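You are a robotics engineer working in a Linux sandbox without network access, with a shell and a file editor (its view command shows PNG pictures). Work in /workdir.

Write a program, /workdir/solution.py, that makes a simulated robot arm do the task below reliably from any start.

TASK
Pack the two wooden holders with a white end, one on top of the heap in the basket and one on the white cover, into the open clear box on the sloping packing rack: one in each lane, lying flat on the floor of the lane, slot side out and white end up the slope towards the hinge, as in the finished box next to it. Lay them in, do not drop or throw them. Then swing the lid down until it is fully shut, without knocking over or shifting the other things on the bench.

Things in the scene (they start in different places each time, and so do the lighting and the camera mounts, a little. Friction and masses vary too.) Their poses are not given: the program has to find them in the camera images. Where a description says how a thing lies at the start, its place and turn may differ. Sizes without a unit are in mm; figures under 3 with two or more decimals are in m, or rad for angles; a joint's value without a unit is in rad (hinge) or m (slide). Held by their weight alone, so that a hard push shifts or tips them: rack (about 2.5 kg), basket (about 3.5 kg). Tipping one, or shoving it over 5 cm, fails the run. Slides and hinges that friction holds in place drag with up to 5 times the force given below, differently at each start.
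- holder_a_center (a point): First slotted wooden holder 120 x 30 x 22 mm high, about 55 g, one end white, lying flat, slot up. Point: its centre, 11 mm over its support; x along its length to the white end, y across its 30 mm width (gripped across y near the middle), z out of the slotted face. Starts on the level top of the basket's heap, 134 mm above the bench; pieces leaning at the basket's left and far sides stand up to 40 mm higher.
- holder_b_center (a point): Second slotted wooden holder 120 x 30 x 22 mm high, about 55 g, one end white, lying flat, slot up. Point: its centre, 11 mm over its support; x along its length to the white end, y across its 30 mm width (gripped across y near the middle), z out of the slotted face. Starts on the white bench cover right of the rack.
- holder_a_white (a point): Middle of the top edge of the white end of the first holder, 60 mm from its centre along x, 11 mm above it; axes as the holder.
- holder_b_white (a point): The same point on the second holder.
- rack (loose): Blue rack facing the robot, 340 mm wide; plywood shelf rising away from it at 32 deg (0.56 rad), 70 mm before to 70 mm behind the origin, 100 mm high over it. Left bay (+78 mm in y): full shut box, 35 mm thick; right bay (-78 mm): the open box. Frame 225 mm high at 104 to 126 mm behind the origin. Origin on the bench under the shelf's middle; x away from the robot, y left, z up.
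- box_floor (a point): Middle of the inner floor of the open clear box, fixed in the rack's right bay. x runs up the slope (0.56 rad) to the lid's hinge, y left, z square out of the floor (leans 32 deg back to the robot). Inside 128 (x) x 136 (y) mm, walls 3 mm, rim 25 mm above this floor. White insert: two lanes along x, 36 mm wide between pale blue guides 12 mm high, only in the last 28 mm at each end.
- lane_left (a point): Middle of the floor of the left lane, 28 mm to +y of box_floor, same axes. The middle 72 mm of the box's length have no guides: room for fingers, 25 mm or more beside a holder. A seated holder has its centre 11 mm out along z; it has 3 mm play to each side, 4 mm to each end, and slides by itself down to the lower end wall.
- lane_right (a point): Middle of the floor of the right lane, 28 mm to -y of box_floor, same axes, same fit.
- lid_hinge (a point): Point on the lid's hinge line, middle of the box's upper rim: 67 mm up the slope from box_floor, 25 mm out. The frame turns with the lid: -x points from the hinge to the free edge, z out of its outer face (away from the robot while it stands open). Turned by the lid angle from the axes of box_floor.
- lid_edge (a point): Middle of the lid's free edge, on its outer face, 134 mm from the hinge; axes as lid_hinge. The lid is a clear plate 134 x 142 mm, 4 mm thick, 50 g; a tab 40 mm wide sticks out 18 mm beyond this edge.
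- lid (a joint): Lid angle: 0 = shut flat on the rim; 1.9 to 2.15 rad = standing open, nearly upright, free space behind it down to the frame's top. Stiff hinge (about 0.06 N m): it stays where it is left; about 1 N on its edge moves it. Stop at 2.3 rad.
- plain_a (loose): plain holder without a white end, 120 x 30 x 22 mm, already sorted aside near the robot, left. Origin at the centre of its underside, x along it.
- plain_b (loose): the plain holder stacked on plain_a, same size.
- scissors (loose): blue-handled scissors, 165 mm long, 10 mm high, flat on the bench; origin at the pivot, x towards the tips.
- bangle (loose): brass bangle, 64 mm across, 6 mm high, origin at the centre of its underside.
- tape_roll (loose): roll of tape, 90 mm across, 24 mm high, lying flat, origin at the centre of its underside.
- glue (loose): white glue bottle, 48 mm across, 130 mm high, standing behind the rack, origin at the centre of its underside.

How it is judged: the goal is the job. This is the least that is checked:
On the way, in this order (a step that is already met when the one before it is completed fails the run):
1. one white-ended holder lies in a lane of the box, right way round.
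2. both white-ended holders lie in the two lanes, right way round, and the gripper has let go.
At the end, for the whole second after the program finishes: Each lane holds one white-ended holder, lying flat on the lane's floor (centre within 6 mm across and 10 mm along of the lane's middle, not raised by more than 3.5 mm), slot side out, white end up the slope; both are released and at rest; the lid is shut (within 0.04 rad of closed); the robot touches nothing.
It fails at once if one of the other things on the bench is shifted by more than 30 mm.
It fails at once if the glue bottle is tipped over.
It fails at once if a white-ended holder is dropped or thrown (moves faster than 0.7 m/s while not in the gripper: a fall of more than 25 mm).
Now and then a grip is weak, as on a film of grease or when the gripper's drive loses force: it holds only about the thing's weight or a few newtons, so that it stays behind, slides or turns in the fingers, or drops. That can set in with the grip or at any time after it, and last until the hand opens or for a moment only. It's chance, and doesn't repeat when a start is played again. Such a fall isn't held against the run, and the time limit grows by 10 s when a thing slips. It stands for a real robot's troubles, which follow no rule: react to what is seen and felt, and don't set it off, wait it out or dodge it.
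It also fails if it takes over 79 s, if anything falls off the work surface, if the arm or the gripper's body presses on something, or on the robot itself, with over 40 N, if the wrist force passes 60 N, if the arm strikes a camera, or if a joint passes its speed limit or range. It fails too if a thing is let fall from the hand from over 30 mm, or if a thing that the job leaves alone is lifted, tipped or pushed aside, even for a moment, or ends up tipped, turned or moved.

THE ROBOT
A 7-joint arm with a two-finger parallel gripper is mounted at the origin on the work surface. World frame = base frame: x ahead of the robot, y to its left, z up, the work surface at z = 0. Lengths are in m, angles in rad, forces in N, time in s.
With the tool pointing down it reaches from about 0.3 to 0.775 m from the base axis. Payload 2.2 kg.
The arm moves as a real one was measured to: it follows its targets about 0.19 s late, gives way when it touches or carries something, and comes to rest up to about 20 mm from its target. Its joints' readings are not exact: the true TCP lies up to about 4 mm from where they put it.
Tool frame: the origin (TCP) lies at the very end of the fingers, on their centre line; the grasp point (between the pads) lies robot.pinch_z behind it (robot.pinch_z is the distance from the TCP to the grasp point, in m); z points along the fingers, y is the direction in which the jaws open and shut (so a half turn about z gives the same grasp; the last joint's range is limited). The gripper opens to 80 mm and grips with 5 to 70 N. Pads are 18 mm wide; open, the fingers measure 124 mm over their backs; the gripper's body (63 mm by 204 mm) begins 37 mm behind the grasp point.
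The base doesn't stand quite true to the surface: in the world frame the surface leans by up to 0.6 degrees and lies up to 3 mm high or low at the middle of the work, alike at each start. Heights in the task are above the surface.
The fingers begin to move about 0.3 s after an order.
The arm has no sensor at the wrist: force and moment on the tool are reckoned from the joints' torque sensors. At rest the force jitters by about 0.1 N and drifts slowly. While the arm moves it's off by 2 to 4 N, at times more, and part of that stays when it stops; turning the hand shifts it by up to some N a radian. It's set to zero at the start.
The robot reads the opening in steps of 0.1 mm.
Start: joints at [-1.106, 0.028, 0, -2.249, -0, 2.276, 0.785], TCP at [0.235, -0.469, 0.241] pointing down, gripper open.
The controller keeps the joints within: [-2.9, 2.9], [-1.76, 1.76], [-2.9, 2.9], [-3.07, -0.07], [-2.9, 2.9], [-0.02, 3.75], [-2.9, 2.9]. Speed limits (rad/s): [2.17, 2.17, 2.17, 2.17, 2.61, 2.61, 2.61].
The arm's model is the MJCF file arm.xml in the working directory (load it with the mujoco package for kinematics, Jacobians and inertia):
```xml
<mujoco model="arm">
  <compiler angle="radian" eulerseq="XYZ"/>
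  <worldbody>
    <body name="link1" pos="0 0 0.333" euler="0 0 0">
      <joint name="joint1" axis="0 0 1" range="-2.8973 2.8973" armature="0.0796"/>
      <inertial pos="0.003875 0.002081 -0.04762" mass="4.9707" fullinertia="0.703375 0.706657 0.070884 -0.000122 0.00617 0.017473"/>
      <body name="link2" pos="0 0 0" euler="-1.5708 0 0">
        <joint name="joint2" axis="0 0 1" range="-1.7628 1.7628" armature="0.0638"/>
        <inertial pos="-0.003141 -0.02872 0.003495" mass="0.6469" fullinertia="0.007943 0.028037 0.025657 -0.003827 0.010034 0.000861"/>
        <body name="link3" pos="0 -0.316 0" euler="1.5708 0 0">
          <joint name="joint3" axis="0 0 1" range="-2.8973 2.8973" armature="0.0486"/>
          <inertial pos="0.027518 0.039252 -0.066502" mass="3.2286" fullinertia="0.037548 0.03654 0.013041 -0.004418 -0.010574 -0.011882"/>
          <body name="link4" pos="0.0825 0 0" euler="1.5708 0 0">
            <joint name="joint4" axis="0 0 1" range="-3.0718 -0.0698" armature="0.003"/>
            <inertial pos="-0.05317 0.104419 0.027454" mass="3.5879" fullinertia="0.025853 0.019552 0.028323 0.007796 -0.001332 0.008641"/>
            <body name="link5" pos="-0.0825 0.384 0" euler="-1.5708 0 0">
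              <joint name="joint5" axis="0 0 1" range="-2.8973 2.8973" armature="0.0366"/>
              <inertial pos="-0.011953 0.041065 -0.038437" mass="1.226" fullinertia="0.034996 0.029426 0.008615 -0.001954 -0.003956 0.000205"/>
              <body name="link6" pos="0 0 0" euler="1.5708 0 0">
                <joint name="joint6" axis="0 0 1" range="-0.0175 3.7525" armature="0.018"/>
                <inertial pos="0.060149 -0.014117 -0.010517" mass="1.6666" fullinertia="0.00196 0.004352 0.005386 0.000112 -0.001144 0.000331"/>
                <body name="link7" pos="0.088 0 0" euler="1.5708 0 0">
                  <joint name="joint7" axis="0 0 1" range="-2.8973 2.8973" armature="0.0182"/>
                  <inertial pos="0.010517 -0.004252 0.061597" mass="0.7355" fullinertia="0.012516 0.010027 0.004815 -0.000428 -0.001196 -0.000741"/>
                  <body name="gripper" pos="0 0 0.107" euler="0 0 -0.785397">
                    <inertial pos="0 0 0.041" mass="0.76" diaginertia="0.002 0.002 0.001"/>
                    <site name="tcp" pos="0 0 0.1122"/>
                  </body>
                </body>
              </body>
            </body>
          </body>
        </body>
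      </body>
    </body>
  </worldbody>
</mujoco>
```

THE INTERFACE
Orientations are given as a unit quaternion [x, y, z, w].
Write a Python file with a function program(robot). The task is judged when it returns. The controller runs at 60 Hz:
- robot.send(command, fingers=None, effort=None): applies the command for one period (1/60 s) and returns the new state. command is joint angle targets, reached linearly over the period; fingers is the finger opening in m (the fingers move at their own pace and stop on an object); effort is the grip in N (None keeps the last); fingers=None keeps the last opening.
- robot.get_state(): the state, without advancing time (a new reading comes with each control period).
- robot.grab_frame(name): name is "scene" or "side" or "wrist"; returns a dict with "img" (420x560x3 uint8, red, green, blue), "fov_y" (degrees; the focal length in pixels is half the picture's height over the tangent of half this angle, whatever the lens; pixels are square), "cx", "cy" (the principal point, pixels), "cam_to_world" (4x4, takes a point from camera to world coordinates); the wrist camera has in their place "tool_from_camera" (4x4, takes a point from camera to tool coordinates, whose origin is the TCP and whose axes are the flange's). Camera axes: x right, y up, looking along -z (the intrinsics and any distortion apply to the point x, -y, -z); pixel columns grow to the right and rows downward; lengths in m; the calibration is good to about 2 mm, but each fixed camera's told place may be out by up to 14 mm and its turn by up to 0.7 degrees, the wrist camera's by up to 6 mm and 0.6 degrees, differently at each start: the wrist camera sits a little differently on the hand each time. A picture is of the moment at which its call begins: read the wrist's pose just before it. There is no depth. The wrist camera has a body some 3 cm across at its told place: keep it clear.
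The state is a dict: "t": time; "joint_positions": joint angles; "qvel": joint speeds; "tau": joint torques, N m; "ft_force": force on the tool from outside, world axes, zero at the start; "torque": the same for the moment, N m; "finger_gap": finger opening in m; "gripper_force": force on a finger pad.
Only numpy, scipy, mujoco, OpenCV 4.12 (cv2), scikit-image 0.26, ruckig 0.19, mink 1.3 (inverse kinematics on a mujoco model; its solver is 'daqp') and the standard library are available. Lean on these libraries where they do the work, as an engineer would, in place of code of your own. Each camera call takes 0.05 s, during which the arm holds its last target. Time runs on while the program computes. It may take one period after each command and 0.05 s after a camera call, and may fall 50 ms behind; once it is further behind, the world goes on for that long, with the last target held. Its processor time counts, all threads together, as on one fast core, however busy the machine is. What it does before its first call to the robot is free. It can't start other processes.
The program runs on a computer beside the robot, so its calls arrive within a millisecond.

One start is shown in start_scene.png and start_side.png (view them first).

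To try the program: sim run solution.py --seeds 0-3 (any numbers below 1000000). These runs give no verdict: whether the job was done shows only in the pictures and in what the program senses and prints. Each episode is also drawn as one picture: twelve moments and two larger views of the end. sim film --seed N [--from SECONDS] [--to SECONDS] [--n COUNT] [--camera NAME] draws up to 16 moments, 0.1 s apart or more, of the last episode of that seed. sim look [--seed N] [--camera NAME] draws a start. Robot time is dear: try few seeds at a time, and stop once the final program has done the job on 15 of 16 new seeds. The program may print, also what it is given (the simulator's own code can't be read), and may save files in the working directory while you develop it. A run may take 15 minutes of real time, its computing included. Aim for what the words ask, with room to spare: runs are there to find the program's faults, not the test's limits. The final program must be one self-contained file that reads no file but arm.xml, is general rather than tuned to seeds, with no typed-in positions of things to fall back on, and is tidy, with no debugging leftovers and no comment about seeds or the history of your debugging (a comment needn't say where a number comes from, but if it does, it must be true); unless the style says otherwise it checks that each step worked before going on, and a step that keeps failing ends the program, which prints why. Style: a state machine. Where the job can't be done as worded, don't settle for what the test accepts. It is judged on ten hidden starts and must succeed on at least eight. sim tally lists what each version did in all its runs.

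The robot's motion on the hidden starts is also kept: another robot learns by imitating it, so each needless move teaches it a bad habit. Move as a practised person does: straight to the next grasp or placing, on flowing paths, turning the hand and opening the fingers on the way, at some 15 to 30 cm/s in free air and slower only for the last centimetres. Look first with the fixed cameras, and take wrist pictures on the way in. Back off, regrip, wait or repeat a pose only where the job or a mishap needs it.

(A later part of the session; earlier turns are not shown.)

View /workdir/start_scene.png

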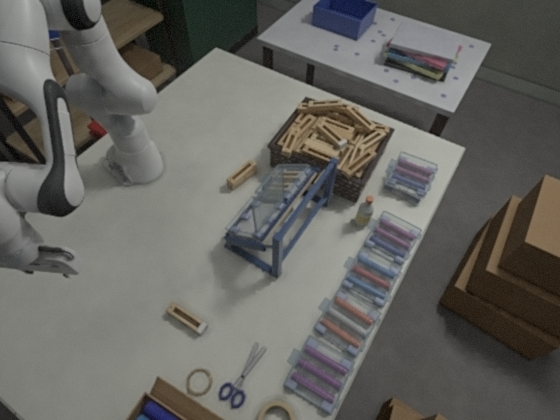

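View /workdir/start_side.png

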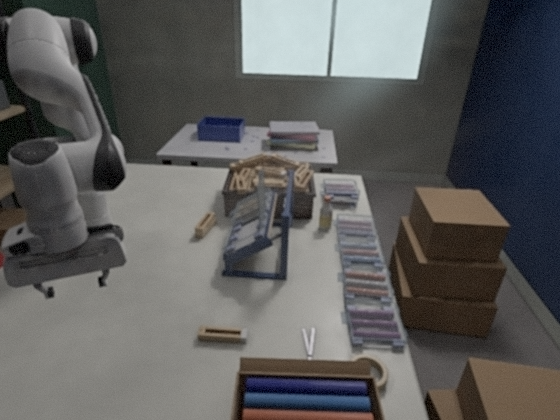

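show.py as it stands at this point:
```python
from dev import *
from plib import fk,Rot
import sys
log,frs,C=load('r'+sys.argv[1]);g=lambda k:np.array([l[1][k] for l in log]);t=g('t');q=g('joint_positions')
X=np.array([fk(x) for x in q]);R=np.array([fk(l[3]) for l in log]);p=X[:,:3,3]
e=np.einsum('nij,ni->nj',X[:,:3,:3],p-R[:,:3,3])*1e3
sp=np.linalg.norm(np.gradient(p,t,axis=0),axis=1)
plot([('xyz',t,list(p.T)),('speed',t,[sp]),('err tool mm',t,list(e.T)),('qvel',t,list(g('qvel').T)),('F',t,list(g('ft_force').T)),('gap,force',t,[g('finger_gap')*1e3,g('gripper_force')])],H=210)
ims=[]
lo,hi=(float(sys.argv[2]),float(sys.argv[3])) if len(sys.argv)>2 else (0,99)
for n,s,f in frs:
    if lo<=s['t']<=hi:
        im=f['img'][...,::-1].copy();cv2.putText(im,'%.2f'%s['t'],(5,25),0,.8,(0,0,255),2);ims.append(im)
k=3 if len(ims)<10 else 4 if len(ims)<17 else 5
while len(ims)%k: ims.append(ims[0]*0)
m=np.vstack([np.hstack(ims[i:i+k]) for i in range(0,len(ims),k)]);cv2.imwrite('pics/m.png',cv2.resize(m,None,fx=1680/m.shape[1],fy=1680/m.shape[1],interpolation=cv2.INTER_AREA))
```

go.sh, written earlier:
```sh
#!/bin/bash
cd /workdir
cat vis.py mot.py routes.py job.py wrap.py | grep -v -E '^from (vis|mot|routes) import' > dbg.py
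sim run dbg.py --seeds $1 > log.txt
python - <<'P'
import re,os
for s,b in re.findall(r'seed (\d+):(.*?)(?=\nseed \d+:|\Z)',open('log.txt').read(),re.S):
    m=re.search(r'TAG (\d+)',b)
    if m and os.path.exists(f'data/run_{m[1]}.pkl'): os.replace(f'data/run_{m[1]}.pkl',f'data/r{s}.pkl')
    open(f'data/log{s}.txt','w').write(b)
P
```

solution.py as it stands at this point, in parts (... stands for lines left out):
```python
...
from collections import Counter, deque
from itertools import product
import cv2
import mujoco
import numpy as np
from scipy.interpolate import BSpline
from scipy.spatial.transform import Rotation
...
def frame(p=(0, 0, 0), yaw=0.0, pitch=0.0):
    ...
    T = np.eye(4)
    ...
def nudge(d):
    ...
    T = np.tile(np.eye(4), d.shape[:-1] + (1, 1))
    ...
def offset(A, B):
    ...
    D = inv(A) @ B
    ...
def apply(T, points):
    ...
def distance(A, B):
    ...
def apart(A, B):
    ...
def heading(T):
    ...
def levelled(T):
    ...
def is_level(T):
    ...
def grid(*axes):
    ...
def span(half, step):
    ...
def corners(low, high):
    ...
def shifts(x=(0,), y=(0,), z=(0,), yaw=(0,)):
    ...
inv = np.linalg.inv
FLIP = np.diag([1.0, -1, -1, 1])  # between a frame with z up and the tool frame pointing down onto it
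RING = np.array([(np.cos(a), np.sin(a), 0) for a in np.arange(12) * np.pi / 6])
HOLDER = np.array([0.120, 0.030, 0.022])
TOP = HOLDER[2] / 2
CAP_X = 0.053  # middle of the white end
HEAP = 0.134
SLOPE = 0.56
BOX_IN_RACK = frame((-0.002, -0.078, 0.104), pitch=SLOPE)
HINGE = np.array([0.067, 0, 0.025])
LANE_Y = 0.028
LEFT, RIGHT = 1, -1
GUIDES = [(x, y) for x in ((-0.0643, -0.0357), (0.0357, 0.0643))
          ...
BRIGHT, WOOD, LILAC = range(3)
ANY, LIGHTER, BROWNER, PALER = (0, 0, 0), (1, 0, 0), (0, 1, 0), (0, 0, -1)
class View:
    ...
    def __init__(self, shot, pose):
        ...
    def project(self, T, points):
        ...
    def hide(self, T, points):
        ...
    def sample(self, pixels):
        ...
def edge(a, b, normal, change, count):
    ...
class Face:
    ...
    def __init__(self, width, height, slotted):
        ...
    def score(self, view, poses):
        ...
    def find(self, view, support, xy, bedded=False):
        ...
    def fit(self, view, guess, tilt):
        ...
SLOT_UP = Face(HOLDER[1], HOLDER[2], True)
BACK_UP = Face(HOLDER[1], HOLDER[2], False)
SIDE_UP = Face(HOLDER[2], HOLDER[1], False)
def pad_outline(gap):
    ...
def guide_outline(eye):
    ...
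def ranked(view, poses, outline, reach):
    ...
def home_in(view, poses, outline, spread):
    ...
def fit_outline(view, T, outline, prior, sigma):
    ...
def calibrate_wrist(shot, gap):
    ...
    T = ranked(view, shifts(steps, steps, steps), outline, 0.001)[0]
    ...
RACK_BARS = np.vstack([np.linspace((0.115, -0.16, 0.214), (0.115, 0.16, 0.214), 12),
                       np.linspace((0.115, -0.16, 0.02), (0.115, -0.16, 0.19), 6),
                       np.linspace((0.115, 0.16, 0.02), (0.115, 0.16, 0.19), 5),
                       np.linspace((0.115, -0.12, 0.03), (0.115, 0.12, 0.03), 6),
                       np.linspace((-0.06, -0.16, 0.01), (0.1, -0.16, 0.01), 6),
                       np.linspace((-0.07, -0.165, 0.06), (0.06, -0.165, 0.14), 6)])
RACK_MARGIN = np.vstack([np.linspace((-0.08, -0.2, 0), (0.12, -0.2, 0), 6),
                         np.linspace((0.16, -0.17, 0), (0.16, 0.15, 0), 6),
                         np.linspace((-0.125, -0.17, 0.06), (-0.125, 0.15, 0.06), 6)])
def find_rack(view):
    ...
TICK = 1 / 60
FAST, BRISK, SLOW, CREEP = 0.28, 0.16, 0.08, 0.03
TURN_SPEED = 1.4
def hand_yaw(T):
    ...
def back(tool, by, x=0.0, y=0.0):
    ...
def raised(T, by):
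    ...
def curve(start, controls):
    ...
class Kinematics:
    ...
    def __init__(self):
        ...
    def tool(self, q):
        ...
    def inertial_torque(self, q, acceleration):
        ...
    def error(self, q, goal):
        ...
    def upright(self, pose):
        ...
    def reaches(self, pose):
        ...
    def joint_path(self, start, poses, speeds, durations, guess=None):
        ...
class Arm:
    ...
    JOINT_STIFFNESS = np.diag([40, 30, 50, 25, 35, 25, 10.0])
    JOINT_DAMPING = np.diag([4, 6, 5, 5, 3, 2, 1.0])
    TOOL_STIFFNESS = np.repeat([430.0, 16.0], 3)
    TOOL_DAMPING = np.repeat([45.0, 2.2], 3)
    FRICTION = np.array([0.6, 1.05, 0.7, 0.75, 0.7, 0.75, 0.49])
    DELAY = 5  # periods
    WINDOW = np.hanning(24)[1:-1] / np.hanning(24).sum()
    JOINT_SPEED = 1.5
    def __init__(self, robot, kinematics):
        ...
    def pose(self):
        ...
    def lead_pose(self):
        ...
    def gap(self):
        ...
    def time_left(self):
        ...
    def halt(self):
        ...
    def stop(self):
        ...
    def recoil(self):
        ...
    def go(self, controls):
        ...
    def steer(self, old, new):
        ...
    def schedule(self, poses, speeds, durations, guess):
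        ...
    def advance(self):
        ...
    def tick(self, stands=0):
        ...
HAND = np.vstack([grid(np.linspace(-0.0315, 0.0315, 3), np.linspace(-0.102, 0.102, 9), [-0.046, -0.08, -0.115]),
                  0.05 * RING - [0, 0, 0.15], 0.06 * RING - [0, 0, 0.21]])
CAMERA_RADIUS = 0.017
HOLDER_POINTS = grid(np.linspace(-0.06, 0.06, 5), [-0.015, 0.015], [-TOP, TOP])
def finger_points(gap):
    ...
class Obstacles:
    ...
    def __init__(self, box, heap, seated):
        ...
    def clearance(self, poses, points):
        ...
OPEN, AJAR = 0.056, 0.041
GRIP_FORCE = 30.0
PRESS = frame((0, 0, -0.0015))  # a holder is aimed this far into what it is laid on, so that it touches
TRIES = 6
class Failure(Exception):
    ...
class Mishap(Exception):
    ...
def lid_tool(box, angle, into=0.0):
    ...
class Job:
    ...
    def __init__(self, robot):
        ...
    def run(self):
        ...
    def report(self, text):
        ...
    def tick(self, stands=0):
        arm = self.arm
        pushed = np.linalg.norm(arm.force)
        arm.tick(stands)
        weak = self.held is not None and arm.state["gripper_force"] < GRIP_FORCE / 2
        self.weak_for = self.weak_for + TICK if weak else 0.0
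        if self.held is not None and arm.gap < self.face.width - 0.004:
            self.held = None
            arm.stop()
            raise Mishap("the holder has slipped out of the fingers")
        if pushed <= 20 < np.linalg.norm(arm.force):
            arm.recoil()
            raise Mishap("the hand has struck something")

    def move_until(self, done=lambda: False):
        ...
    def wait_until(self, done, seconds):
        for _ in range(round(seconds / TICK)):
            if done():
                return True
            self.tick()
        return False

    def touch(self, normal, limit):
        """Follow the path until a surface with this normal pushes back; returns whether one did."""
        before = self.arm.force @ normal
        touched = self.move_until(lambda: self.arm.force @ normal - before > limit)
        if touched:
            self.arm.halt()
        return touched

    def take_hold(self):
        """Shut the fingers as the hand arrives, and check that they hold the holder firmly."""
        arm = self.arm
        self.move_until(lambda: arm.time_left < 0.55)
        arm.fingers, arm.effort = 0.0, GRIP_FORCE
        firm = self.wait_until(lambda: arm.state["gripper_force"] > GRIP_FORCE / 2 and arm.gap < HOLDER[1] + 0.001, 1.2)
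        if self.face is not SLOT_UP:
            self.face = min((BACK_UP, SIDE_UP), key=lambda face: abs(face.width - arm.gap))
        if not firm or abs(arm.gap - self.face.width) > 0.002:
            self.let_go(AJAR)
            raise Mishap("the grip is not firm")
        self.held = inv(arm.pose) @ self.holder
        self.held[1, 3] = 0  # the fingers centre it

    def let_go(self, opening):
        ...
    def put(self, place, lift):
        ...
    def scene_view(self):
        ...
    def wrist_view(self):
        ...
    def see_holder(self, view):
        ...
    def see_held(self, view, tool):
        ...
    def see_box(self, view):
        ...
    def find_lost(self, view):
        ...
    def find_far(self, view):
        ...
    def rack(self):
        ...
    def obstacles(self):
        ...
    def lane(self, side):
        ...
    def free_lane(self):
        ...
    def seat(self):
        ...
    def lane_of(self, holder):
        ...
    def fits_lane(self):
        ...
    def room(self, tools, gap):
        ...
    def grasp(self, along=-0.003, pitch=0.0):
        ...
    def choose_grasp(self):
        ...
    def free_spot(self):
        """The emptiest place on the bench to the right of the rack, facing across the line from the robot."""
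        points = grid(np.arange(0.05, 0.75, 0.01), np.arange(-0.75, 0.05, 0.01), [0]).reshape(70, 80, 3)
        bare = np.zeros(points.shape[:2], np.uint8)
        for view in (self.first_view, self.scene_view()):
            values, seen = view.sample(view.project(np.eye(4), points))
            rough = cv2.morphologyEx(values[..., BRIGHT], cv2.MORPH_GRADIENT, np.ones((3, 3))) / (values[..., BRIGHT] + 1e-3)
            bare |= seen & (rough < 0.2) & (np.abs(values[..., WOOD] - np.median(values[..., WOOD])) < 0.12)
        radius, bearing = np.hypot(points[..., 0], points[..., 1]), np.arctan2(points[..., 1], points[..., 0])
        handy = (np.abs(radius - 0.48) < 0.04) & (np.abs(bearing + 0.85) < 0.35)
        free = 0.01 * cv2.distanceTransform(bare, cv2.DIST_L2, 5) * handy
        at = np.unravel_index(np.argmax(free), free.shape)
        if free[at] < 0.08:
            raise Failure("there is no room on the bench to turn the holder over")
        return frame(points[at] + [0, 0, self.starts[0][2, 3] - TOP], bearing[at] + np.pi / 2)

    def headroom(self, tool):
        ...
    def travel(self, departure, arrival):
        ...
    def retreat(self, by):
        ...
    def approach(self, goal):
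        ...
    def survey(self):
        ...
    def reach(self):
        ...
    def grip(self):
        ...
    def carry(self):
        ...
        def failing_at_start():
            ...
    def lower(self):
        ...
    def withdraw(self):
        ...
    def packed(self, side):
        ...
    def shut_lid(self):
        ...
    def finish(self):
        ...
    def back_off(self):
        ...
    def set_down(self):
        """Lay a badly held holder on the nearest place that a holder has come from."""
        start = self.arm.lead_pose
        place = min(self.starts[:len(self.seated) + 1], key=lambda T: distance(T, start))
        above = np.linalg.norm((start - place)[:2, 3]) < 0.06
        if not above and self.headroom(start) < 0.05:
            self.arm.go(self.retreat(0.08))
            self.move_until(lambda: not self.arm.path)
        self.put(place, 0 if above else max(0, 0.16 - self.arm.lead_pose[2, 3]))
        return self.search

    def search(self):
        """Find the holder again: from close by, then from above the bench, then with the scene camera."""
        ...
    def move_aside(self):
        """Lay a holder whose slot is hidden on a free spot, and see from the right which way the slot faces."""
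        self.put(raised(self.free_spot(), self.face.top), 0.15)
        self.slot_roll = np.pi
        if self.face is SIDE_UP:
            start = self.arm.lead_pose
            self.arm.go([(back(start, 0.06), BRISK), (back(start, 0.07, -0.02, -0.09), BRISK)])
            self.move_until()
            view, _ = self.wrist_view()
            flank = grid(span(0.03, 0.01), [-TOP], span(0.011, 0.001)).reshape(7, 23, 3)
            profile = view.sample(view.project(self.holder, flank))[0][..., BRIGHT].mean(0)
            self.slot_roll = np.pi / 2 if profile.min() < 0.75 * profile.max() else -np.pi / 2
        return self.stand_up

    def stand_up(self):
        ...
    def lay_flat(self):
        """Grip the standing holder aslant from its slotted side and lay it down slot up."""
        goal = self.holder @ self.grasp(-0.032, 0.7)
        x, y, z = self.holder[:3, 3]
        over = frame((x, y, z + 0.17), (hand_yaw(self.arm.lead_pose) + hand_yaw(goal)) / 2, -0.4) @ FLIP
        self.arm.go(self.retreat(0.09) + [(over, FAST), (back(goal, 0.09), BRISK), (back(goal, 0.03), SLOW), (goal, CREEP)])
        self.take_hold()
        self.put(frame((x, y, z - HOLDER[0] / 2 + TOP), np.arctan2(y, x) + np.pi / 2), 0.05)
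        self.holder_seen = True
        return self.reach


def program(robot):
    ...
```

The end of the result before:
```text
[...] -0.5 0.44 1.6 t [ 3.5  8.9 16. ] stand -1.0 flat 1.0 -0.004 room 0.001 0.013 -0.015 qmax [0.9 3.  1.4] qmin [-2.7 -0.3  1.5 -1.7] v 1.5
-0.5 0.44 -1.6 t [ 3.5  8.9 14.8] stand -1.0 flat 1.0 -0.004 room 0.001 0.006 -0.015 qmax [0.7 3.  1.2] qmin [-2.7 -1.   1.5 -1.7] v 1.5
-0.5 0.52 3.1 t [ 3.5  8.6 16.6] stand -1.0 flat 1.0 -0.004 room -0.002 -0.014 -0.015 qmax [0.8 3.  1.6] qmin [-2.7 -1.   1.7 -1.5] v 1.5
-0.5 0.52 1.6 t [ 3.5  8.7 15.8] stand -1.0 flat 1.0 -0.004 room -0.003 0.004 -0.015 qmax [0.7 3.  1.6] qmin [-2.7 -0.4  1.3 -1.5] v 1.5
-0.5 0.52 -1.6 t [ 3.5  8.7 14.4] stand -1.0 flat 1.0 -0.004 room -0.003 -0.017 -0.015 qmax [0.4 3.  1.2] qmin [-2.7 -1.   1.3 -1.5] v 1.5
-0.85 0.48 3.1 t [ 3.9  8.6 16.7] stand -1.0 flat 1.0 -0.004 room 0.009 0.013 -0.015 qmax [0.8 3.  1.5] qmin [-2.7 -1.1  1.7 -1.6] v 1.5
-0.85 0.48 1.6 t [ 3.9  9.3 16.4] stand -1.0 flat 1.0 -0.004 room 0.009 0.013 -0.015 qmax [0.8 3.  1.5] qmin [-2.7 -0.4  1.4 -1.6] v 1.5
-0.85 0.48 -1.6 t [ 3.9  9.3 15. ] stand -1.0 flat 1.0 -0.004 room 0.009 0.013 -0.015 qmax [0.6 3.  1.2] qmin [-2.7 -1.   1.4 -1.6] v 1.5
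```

```bash
cd /workdir; sed -i 's/np.abs(bearing + 0.85) < 0.35/np.abs(bearing + 1.0) < 0.25/' solution.py; ./go.sh 10,12 inj.py; grep -v -E "see_held|see_box" log.txt
```

```text
seed 10: ran (77.35 s, 0.93 s of it while the program computed)
  peaks (forces smoothed over 0.04 s; joint_speed as a share of its limit): {'wrist_N': 21.76, 'joint_speed': 0.7}
  printed:
    0.16     find 0.840 [ 421.  -372.3   11.  -281.8    0.     0. ] True 0.030
    0.16     find 0.654 [482.2 403.9 145.  402.7   0.    0. ] True 0.030
    0.16    survey [ 574.   -27.9  104.   -50.  -560.     0. ] [ 5.1  2.4 -1.6]
    0.16 STATE reach
    0.16     go 4 2.407 enderr 0.000
    0.99     find 0.897 [ 416.3 -388.7   11.  -281.8    0.     0. ] True 0.030
    0.99    see_holder 0.98/0.98 [ 412.3 -388.5   12.  -259.3    0.2   -0.2]
    1.21    see_holder 0.97/0.97 [ 412.5 -388.4   12.5 -257.7    1.    -0.1]
    1.52    see_holder 0.98/0.98 [ 412.8 -387.8   12.4 -256.4    2.4   -0.2]
    1.52 STATE grip
    2.58 STATE carry
    2.58     go 8 3.908 enderr 0.000
    4.59 INJECT [ 472.6 -152.2  203.2  -87.1 -426.3 3095.7]
    5.1 s: the holder is slipping in the fingers
    5.17 STATE set_down
    5.17     go 1 0.873 enderr 0.000
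    5.2 s: the holder has slipped out of the fingers
    5.19 STATE search
    5.19     go 1 0.697 enderr 0.001
    5.94     find 0.529 [ 833.2 -399.5   11.  1641.7    0.     0. ] False 0.030
    6.02     find 0.540 [ 821.2 -389.8   15.  1671.7    0.     0. ] False 0.022
    6.02    find_lost False 0.35/0.27 [ 412.8 -387.8   12.4 -256.4    2.4   -0.2] True 0.030
    6.02     go 3 1.215 enderr 0.000
    7.22     find 0.317 [  398.8    91.1    11.  -1409.9     0.      0. ] True 0.030
    7.22     find 0.242 [  550.     64.7   132.6 -3010.7   354.8    59.9] True 0.030
    7.28     find 0.613 [ 400.6  -22.7   11.  -583.6    0.     0. ] False 0.030
    7.28     find 0.351 [ 414.9  -30.2   83.3 -562.5 -315.   176.5] False 0.030
    7.33     find 0.855 [ 401.4  -22.9   15.  -583.6    0.     0. ] False 0.022
    7.33     find 0.808 [ 414.3  -33.5   87.4 -593.5 -309.5  186. ] False 0.022
    7.33    find_lost True 1.00/1.00 [ 399.8  -23.4   18.5 -590.7    0.     0. ] False 0.022
    7.33 STATE reach
    7.33    choose_grasp [ -3.    0.  -10.8   0.    0.    0. ] 0.056
    7.38     go 4 2.184 enderr 0.000
    8.07    see_holder 1.00/1.00 [ 400.4  -22.6   18.  -588.7    0.3   -0. ]
    8.25    see_holder 1.00/1.00 [ 400.2  -22.4   17.7 -586.4    0.6   -0. ]
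    8.53    see_holder 0.91/0.91 [ 399.7  -21.8   17.  -586.     2.9   -0.1]
    8.53 STATE grip
    9.67 STATE move_aside
    9.72    free_spot [ 260.  -360.     1.4  625.5    0.     0. ]
    9.72     go 6 4.015 enderr 0.000
    13.32    touch True held-lane [-302.4 -295.3   68.   183.9  536.1  644.4]
    13.67     go 2 1.273 enderr 0.000
    15.00 STATE stand_up
    15.00     go 5 1.993 enderr 0.000
    17.10     go 6 4.049 enderr 0.000
    21.13    touch False held-lane [-278.3 -295.4  104.9  531.4 1953.6 -954.4]
    21.48 STATE lay_flat
    21.48     go 7 3.284 enderr 0.000
    24.85     go 6 4.265 enderr 0.000
    28.70    touch True held-lane [-300.2 -297.    66.4  182.7  537.8  649.7]
    29.0 s: the hand has struck something
    29.00 STATE search
    29.00     go 1 0.850 enderr 0.000
    29.90     find 0.250 [  240.2  -375.9    11.  -2457.1     0.      0. ] True 0.030
    29.90     find 0.861 [ 266.8 -361.2   11.   654.5    0.     0. ] False 0.030
    29.96     find 0.861 [ 261.4 -363.4   15.   553.6    0.     0. ] False 0.022
    29.96    find_lost True 0.66/0.66 [ 262.9 -362.7   11.9  605.    -2.2   -0.1] False 0.030
    29.96 STATE reach
    29.96    choose_grasp [-3.   0.  -6.8  0.   0.   0. ] 0.056
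    29.96     go 3 1.667 enderr 0.000
    30.46    see_holder 1.00/1.00 [ 263.3 -363.    13.3  606.7    0.8   -0.2]
    30.46 STATE grip
    31.64 STATE move_aside
    31.69    free_spot [ 330.  -320.     1.4  800.8    0.     0. ]
    31.69     go 6 2.781 enderr 0.000
    34.02    touch True held-lane [-246.3 -252.8   29.2  233.8  524.6  819.3]
    34.38 STATE stand_up
    34.38     go 5 1.926 enderr 0.000
    36.38     go 6 3.310 enderr 0.000
    39.67    touch False held-lane [-219.9 -253.5   69.8 -495.8 1984.1  886.8]
    40.02 STATE lay_flat
    40.02     go 7 4.287 enderr 0.000
    44.39     go 6 4.269 enderr 0.000
    48.66    touch False held-lane [-245.7 -254.    26.2  232.9  527.5  819.5]
    49.01 STATE reach
    49.01    choose_grasp [-3.   0.  -6.8  0.   0.   0. ] 0.056
    49.01     go 3 1.601 enderr 0.000
    49.59    see_holder 0.98/0.78 [ 332.3 -321.6   10.8  800.6    2.2   -1.3]
    49.59 STATE grip
    50.69 STATE carry
    50.69     go 8 3.769 enderr 0.000
    53.46 STATE lower
    54.46    touch False held-lane [ 0.6 -0.   0.3 -0.9 -1.1  1.5]
    54.81 STATE withdraw
    54.81     go 3 1.391 enderr 0.000
    55.51    lane_of -1 1.00/0.94 [-3.3  0.1  0.3  1.2 -3.3 -1.4]
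    55.51 STATE reach
    55.51     go 5 3.307 enderr 0.000
    57.09     find 0.887 [477.9 378.2 145.  372.7   0.    0. ] True 0.030
    57.09    see_holder 0.94/0.87 [479.8 378.8 151.  384.    0.1   0.1]
    57.26    see_holder 0.95/0.95 [480.  379.  150.3 382.   -0.6   0.1]
    57.77    see_holder 0.95/0.95 [479.7 378.8 150.4 381.3  -0.2   0. ]
    57.77 STATE grip
    58.84 STATE carry
    58.84     go 8 3.887 enderr 0.000
    59.3 s: the holder is slipping in the fingers
    59.36 STATE set_down
    59.36     go 3 1.377 enderr 0.000
    60.67    touch False held-lane [-71.9 396.3  79.6 120.3 551.3 411. ]
    61.02 STATE search
    61.02     go 1 0.783 enderr 0.000
    62.03     find 0.925 [455.  389.1  11.  392.7   0.    0. ] True 0.030
    62.13     find 0.912 [480.5 382.3 150.4 411.3  -0.2   0. ] True 0.030
    62.23    find_lost True 0.98/0.98 [480.  378.4 150.6 381.   -4.5  -5. ] True 0.030
    62.23    lane_of None 0.98/0.98 [-70.  395.8  82.7 114.  545.6 411.2]
    62.23 STATE reach
    62.23    choose_grasp [-3.   0.  -6.8  0.   0.   0. ] 0.056
    62.23     go 2 1.240 enderr 0.000
    62.30    see_holder 0.97/0.97 [480.  378.5 150.4 381.6  -1.    0. ]
    62.30 STATE grip
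    63.48 STATE carry
    63.48     go 8 3.886 enderr 0.000
    63.48 INJECT [  477.2   377.4   143.9   383.      0.9 -3139.1]
    63.9 s: the holder is slipping in the fingers
    63.98 STATE set_down
    63.98     go 3 1.364 enderr 0.000
    64.1 s: the holder has slipped out of the fingers
    64.07 STATE search
    64.07     go 1 0.521 enderr 0.000
    64.74     find 0.928 [456.7 390.8  11.  362.7   0.    0. ] True 0.030
    64.80     find 0.813 [484.2 381.2 150.4 291.6  -1.    0.1] True 0.030
    64.85    find_lost True 0.96/0.77 [481.1 378.1 150.8 379.4  -5.3 -10.3] True 0.030
    64.85    lane_of None 0.96/0.77 [-69.  395.5  82.2 108.6 543.7 411. ]
    64.85 STATE reach
    64.85    choose_grasp [-3.   0.  -6.8  0.   0.   0. ] 0.056
    64.85     go 2 1.238 enderr 0.000
    64.92    see_holder 0.95/0.95 [481.  378.2 150.5 380.1  -1.9   0.1]
    64.92 STATE grip
    66.10 STATE carry
    66.10     go 8 3.885 enderr 0.000
    68.98 STATE lower
    69.98    touch False held-lane [ 0.6  0.2  0.6 -0.1 -1.2 -0.9]
    70.33 STATE withdraw
    70.33     go 3 1.391 enderr 0.000
    71.03    lane_of 1 0.99/0.93 [-3.3  0.5  0.4 -0.4  2.7  0.6]
    71.03 STATE shut_lid
    71.03     go 13 4.532 enderr 0.000
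    75.05    touch True [-54.4   0.3  30.2]
    75.05 STATE finish
    75.05     go 1 0.907 enderr 0.000
    Done: both holders are packed and the lid is shut.
    TAG 90369
    FORCE DIP [59.025, 59.0417, 63.65, 63.6667, 63.6833]
seed 12: ran (29.44 s, 0.47 s of it while the program computed)
  peaks (forces smoothed over 0.04 s; joint_speed as a share of its limit): {'wrist_N': 11.72, 'joint_speed': 0.68}
  printed:
    0.19     find 0.848 [ 426.3 -405.6   11.    10.9    0.     0. ] True 0.030
    0.19     find 0.748 [523.8 363.3 145.   10.9   0.    0. ] True 0.030
    0.19    survey [ 619.6  -51.3  104.   -90.  -560.     0. ] [-0.6 -1.3  5. ]
    0.19 STATE reach
    0.19     go 4 2.386 enderr 0.000
    1.01     find 0.956 [ 412.3 -405.7   11.   100.9    0.     0. ] True 0.030
    1.01    see_holder 0.96/0.96 [ 413.  -405.1   12.2   35.3   -0.2   -0. ]
    1.21    see_holder 0.96/0.96 [ 413.2 -405.1   13.1   34.5   -0.7    0.1]
    1.54    see_holder 1.00/1.00 [ 413.7 -404.4   12.8   37.2    0.9    0.1]
    1.54 STATE grip
    2.59 STATE carry
    2.59     go 8 3.948 enderr 0.000
    3.83 INJECT [ 424.7 -370.2  162.2   23.9  -75.7 3133. ]
    4.4 s: the holder has slipped out of the fingers
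    4.41 STATE search
    4.41     go 1 0.470 enderr 0.000
    4.99     find 0.961 [ 493.1 -251.3   11.  -261.8    0.     0. ] True 0.030
    4.99    find_lost True 0.90/0.72 [ 486.4 -250.5   13.7 -298.7   -0.3    0.1] True 0.030
    4.99    lane_of None 0.90/0.72 [-145.2 -182.3  -26.5  -58.4  557.6 -203.2]
    4.99 STATE reach
    4.99    choose_grasp [-3.   0.  -6.8  0.   0.   0. ] 0.056
    4.99     go 4 1.978 enderr 0.000
    5.42    see_holder 0.95/0.79 [ 486.2 -250.7   14.7 -305.4   -0.7   -0.1]
    5.62    see_holder 0.97/0.97 [ 485.9 -251.7   12.9 -302.4    0.7    0. ]
    5.94    see_holder 1.00/1.00 [ 485.9 -251.8   13.  -303.2    1.3   -0. ]
    5.94 STATE grip
    6.97 STATE carry
    6.97     go 8 3.381 enderr 0.000
    9.36 STATE lower
    10.34    touch False held-lane [ 0.7 -0.3  0.3 -0.  -1.2  0.5]
    10.69 STATE withdraw
    10.69     go 3 1.391 enderr 0.000
    11.39    lane_of -1 0.99/0.99 [-3.4 -0.1  0.5  3.5 -6.7  0.1]
    11.39 STATE reach
    11.39     go 5 3.155 enderr 0.000
    12.82     find 0.783 [519.6 381.2 145.   40.9   0.    0. ] True 0.030
    12.82    see_holder 0.95/0.73 [523.8 363.3 145.   10.9   0.    0. ]
    13.14     find 0.962 [517.7 375.2 145.   40.9   0.    0. ] True 0.030
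    13.14    see_holder 0.97/0.97 [515.1 373.5 150.3  29.9  -0.2  -0.1]
    13.51    see_holder 1.00/1.00 [514.8 373.7 150.4  29.3  -1.   -0. ]
    13.51 STATE grip
    14.57 STATE carry
    14.57     go 8 3.865 enderr 0.000
    14.94 INJECT [ 513.2  373.2  152.4   30.2   -6.9 3139.5]
    15.5 s: the holder is slipping in the fingers
    15.57 STATE set_down
    15.57     go 4 1.856 enderr 0.000
    15.6 s: the holder has slipped out of the fingers
    15.59 STATE search
    15.59     go 1 0.470 enderr 0.000
    16.28     find 0.918 [526.4 430.1  11.  -30.    0.    0. ] True 0.030
    16.38     find 0.924 [526.8 374.  150.4  -0.7  -1.   -0. ] True 0.030
    16.46    find_lost True 1.00/0.84 [521.3 370.1 152.6  -3.8  -7.7 -28.2] True 0.030
    16.46    lane_of None 1.00/0.84 [-90.  381.4  98.3   0.5 550.1 101.5]
    16.46 STATE reach
    16.46    choose_grasp [-3.   0.  -6.8  0.   0.   0. ] 0.056
    16.46     go 3 1.700 enderr 0.000
    17.06    see_holder 1.00/1.00 [521.1 371.3 149.8  -0.9   0.4  -0.1]
    17.06 STATE grip
    18.18 STATE carry
    18.18     go 8 3.855 enderr 0.000
    21.02 STATE lower
    22.02    touch False held-lane [ 0.5  0.4 -0.5 -0.5  0.4 -0.5]
    22.38 STATE withdraw
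    22.38     go 3 1.391 enderr 0.000
    23.06    lane_of 1 0.96/0.91 [-3.4  0.5 -0.2 -0.8  6.5 -1.5]
    23.06 STATE shut_lid
    23.06     go 13 4.533 enderr 0.000
    27.14    touch True [-54.7   0.   29.7]
    27.14 STATE finish
    27.14     go 1 0.907 enderr 0.000
    Done: both holders are packed and the lid is shut.
    TAG 10672
seed 10 drawn, picture: /workdir/pics/film_27_10.png
seed 12 drawn, picture: /workdir/pics/film_27_12.png
2 run
```

```bash
cd /workdir; cp data/r10.pkl data/drop10b.pkl; python show.py 10 8.4 31; sim film --seed 10 --from 13 --to 29 --n 16 --camera side
```

View /workdir/pics/m.png

View /workdir/pics/p.png

```text
picture: /workdir/pics/part_0_10.png
```

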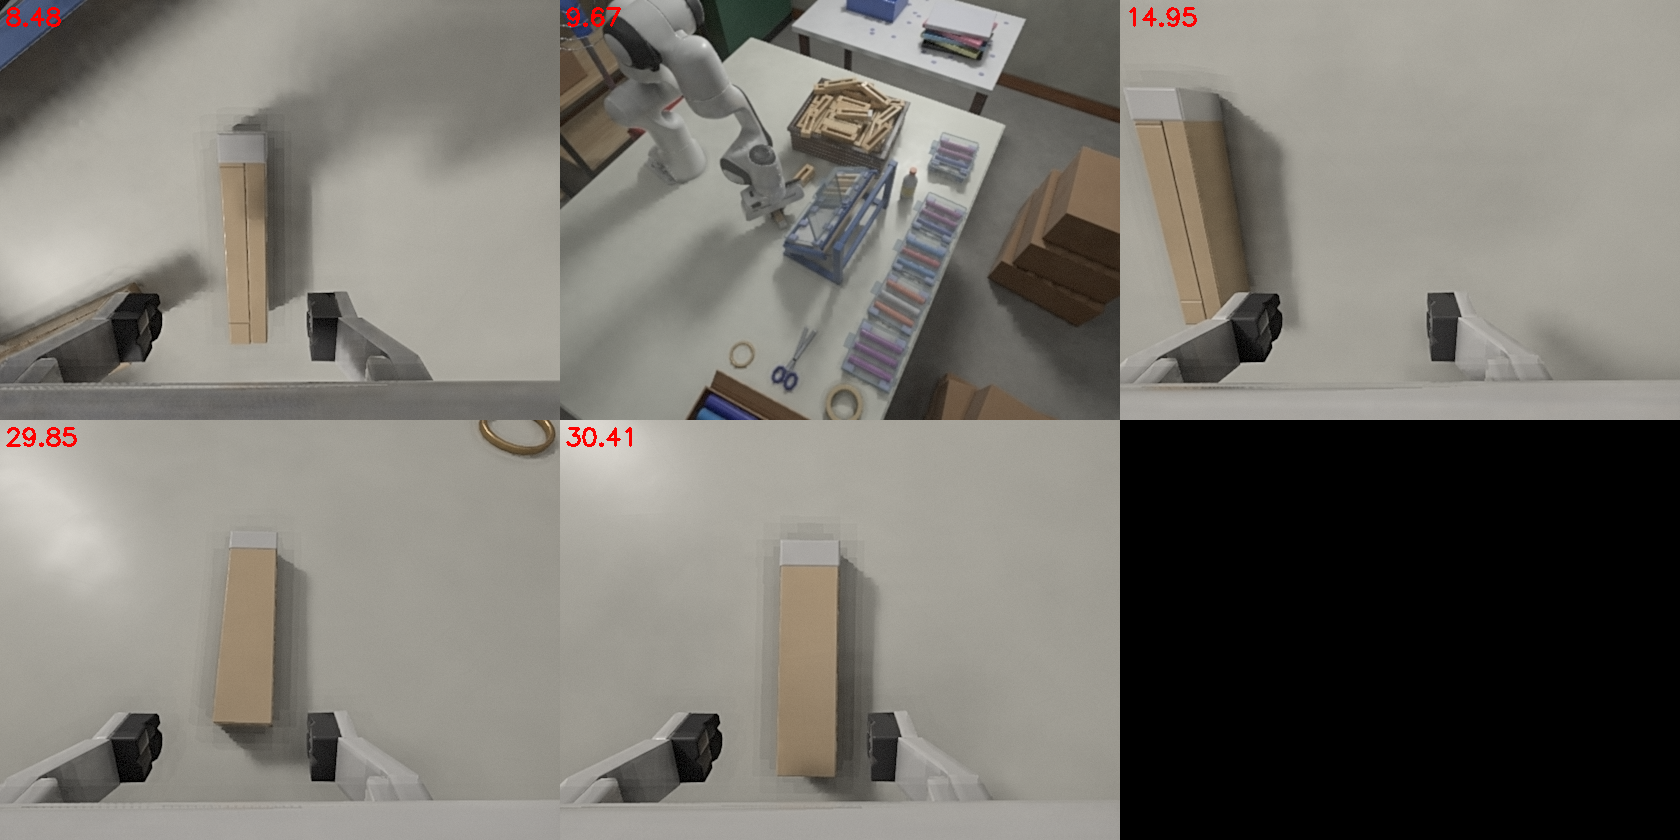

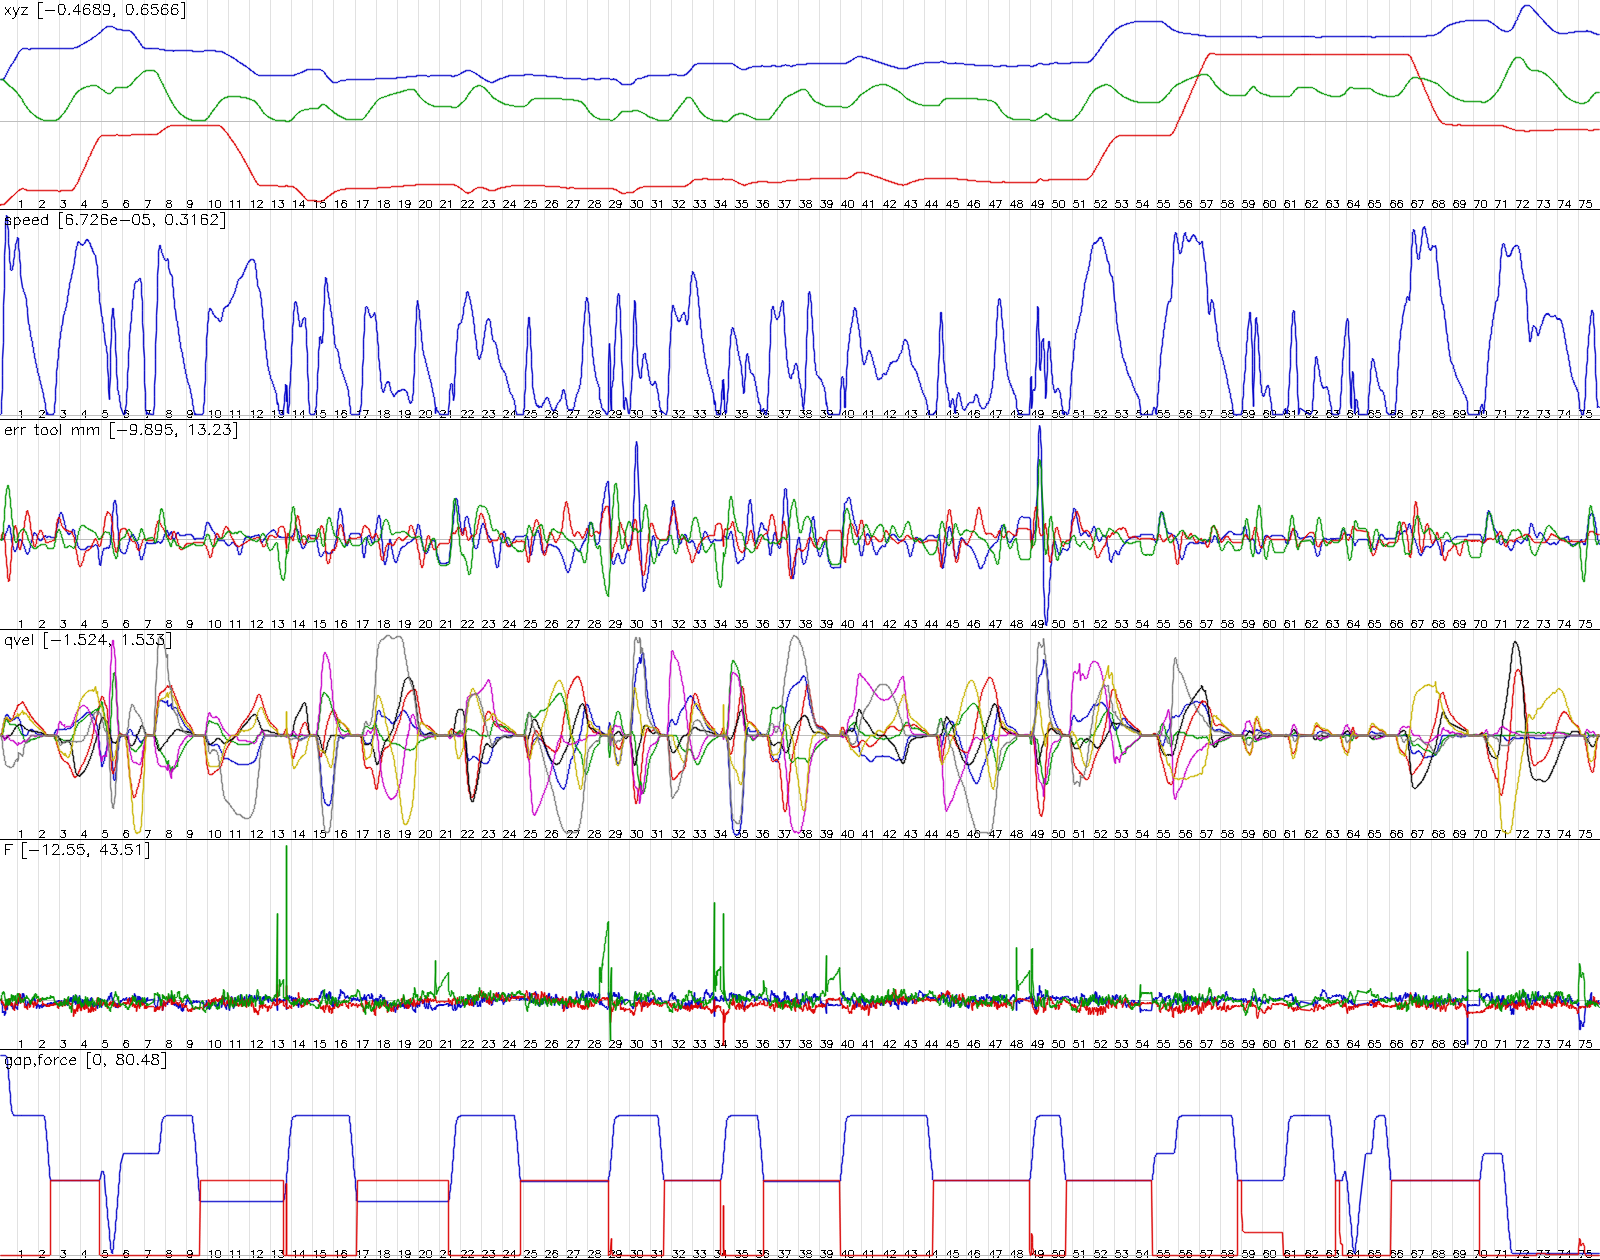

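```bash
cd /workdir; python - <<'E'
s=open('solution.py').read()
def rep(a,b):
    global s
    assert s.count(a)==1,a
    s=s.replace(a,b)
rep('''    def touch(self, normal, limit):
        """Follow the path until a surface with this normal pushes back; returns whether one did."""
        before = self.arm.force @ normal
        touched = self.move_until(lambda: self.arm.force @ normal - before > limit)
        if touched:
            self.arm.halt()
        return touched
''','''    def touch(self, normal, limit, arrived=lambda: False):
        """Follow the path until a surface with this normal pushes back, then ease off; returns whether one did."""
        arm = self.arm
        force, bias = arm.force @ normal, arm.bias
        self.move_until(lambda: arm.force @ normal - force > limit or arrived())
        touched = arm.force @ normal - force > limit
        if touched:
            arm.recoil()
            arm.bias = bias
        return touched
''')
rep('''        arm = self.arm
        self.move_until(lambda: distance(arm.pose, self.seat) < 0.033)
        self.touch(self.box[:3, 2], 6)
        if offset(self.lane(self.free_lane), arm.pose @ self.held)[2] > 0.005:
            self.report("the holder has stopped short of the lane's floor")
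            arm.recoil()
''','''        arm, lane = self.arm, self.lane(self.free_lane)

        def height():
            return offset(lane, arm.pose @ self.held)[2]

        self.move_until(lambda: height() < 0.03)
        self.touch(lane[:3, 2], 6, lambda: height() < 0.001)
        if height() > 0.005:
            self.report("the holder has stopped short of the lane's floor")
''')
rep('''            self.slot_roll = np.pi / 2 if profile.min() < 0.75 * profile.max() else -np.pi / 2''','''            slotted = np.abs(profile[2:] - profile[:-2]).max() > 0.13 * profile.mean()
            self.slot_roll = np.pi / 2 if slotted else -np.pi / 2''')
rep("back(start, 0.07, -0.02, -0.09)","back(start, 0.07, -0.01, -0.08)")
rep('''        self.holder_seen = True
        return self.reach


def program''','''        return self.search


def program''')
open('solution.py','w').write(s)
E
cp inj.py inj2.py; cat >> inj2.py <<'E'
def _ma(self):
    self.put(raised(self.free_spot(), self.face.top), 0.15)
    start = self.arm.lead_pose
    for y,sg in((-.08,-1),(.11,1)):
        self.arm.go([(back(self.arm.lead_pose, 0.06 if sg<0 else 0), BRISK), (back(start, 0.07, -0.01, y), BRISK)]);self.move_until()
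        view, _ = self.wrist_view()
        flank = grid(span(0.03, 0.01), [sg*TOP], span(0.011, 0.001)).reshape(7, 23, 3)
        p = view.sample(view.project(self.holder, flank))[0][..., BRIGHT].mean(0)
        log('FLANK',self.face.width,sg,np.abs(p[2:]-p[:-2]).max()/p.mean(),p/p.mean()*10)
    raise Failure('test over')
Job.move_aside=_ma
E
./go.sh 10 inj2.py; grep -E "seed|peaks|FLANK|touch|EXC|Stop" log.txt; python show.py 10 13 99
```

View /workdir/pics/m.png

```text
seed 10: ran (18.32 s, 0.28 s of it while the program computed)
  peaks (forces smoothed over 0.04 s; joint_speed as a share of its limit): {'wrist_N': 8.84, 'joint_speed': 0.58}
    13.24    touch True held-lane [-301.8 -295.1   68.8  183.6  536.1  644.6]
    14.86 FLANK 0.022 -1 0.051 [ 8.3  8.5  8.8  9.   9.2  9.5  9.7  9.9 10.  10.1 10.2 10.3 10.4 10.5 10.6 10.6 10.7 10.7 10.7 10.7 10.6 10.6 10.6]
    16.52 FLANK 0.022 1 0.353 [10.5 10.5 10.7 10.9 11.  11.2 11.5 11.4 10.6  9.8  9.4  9.4  9.4  9.4  9.3  9.3  9.3  9.1  8.7  8.5  8.5  9.8 12. ]
    Stopped: test over.
seed 10 drawn, picture: /workdir/pics/film_28_10.png
```

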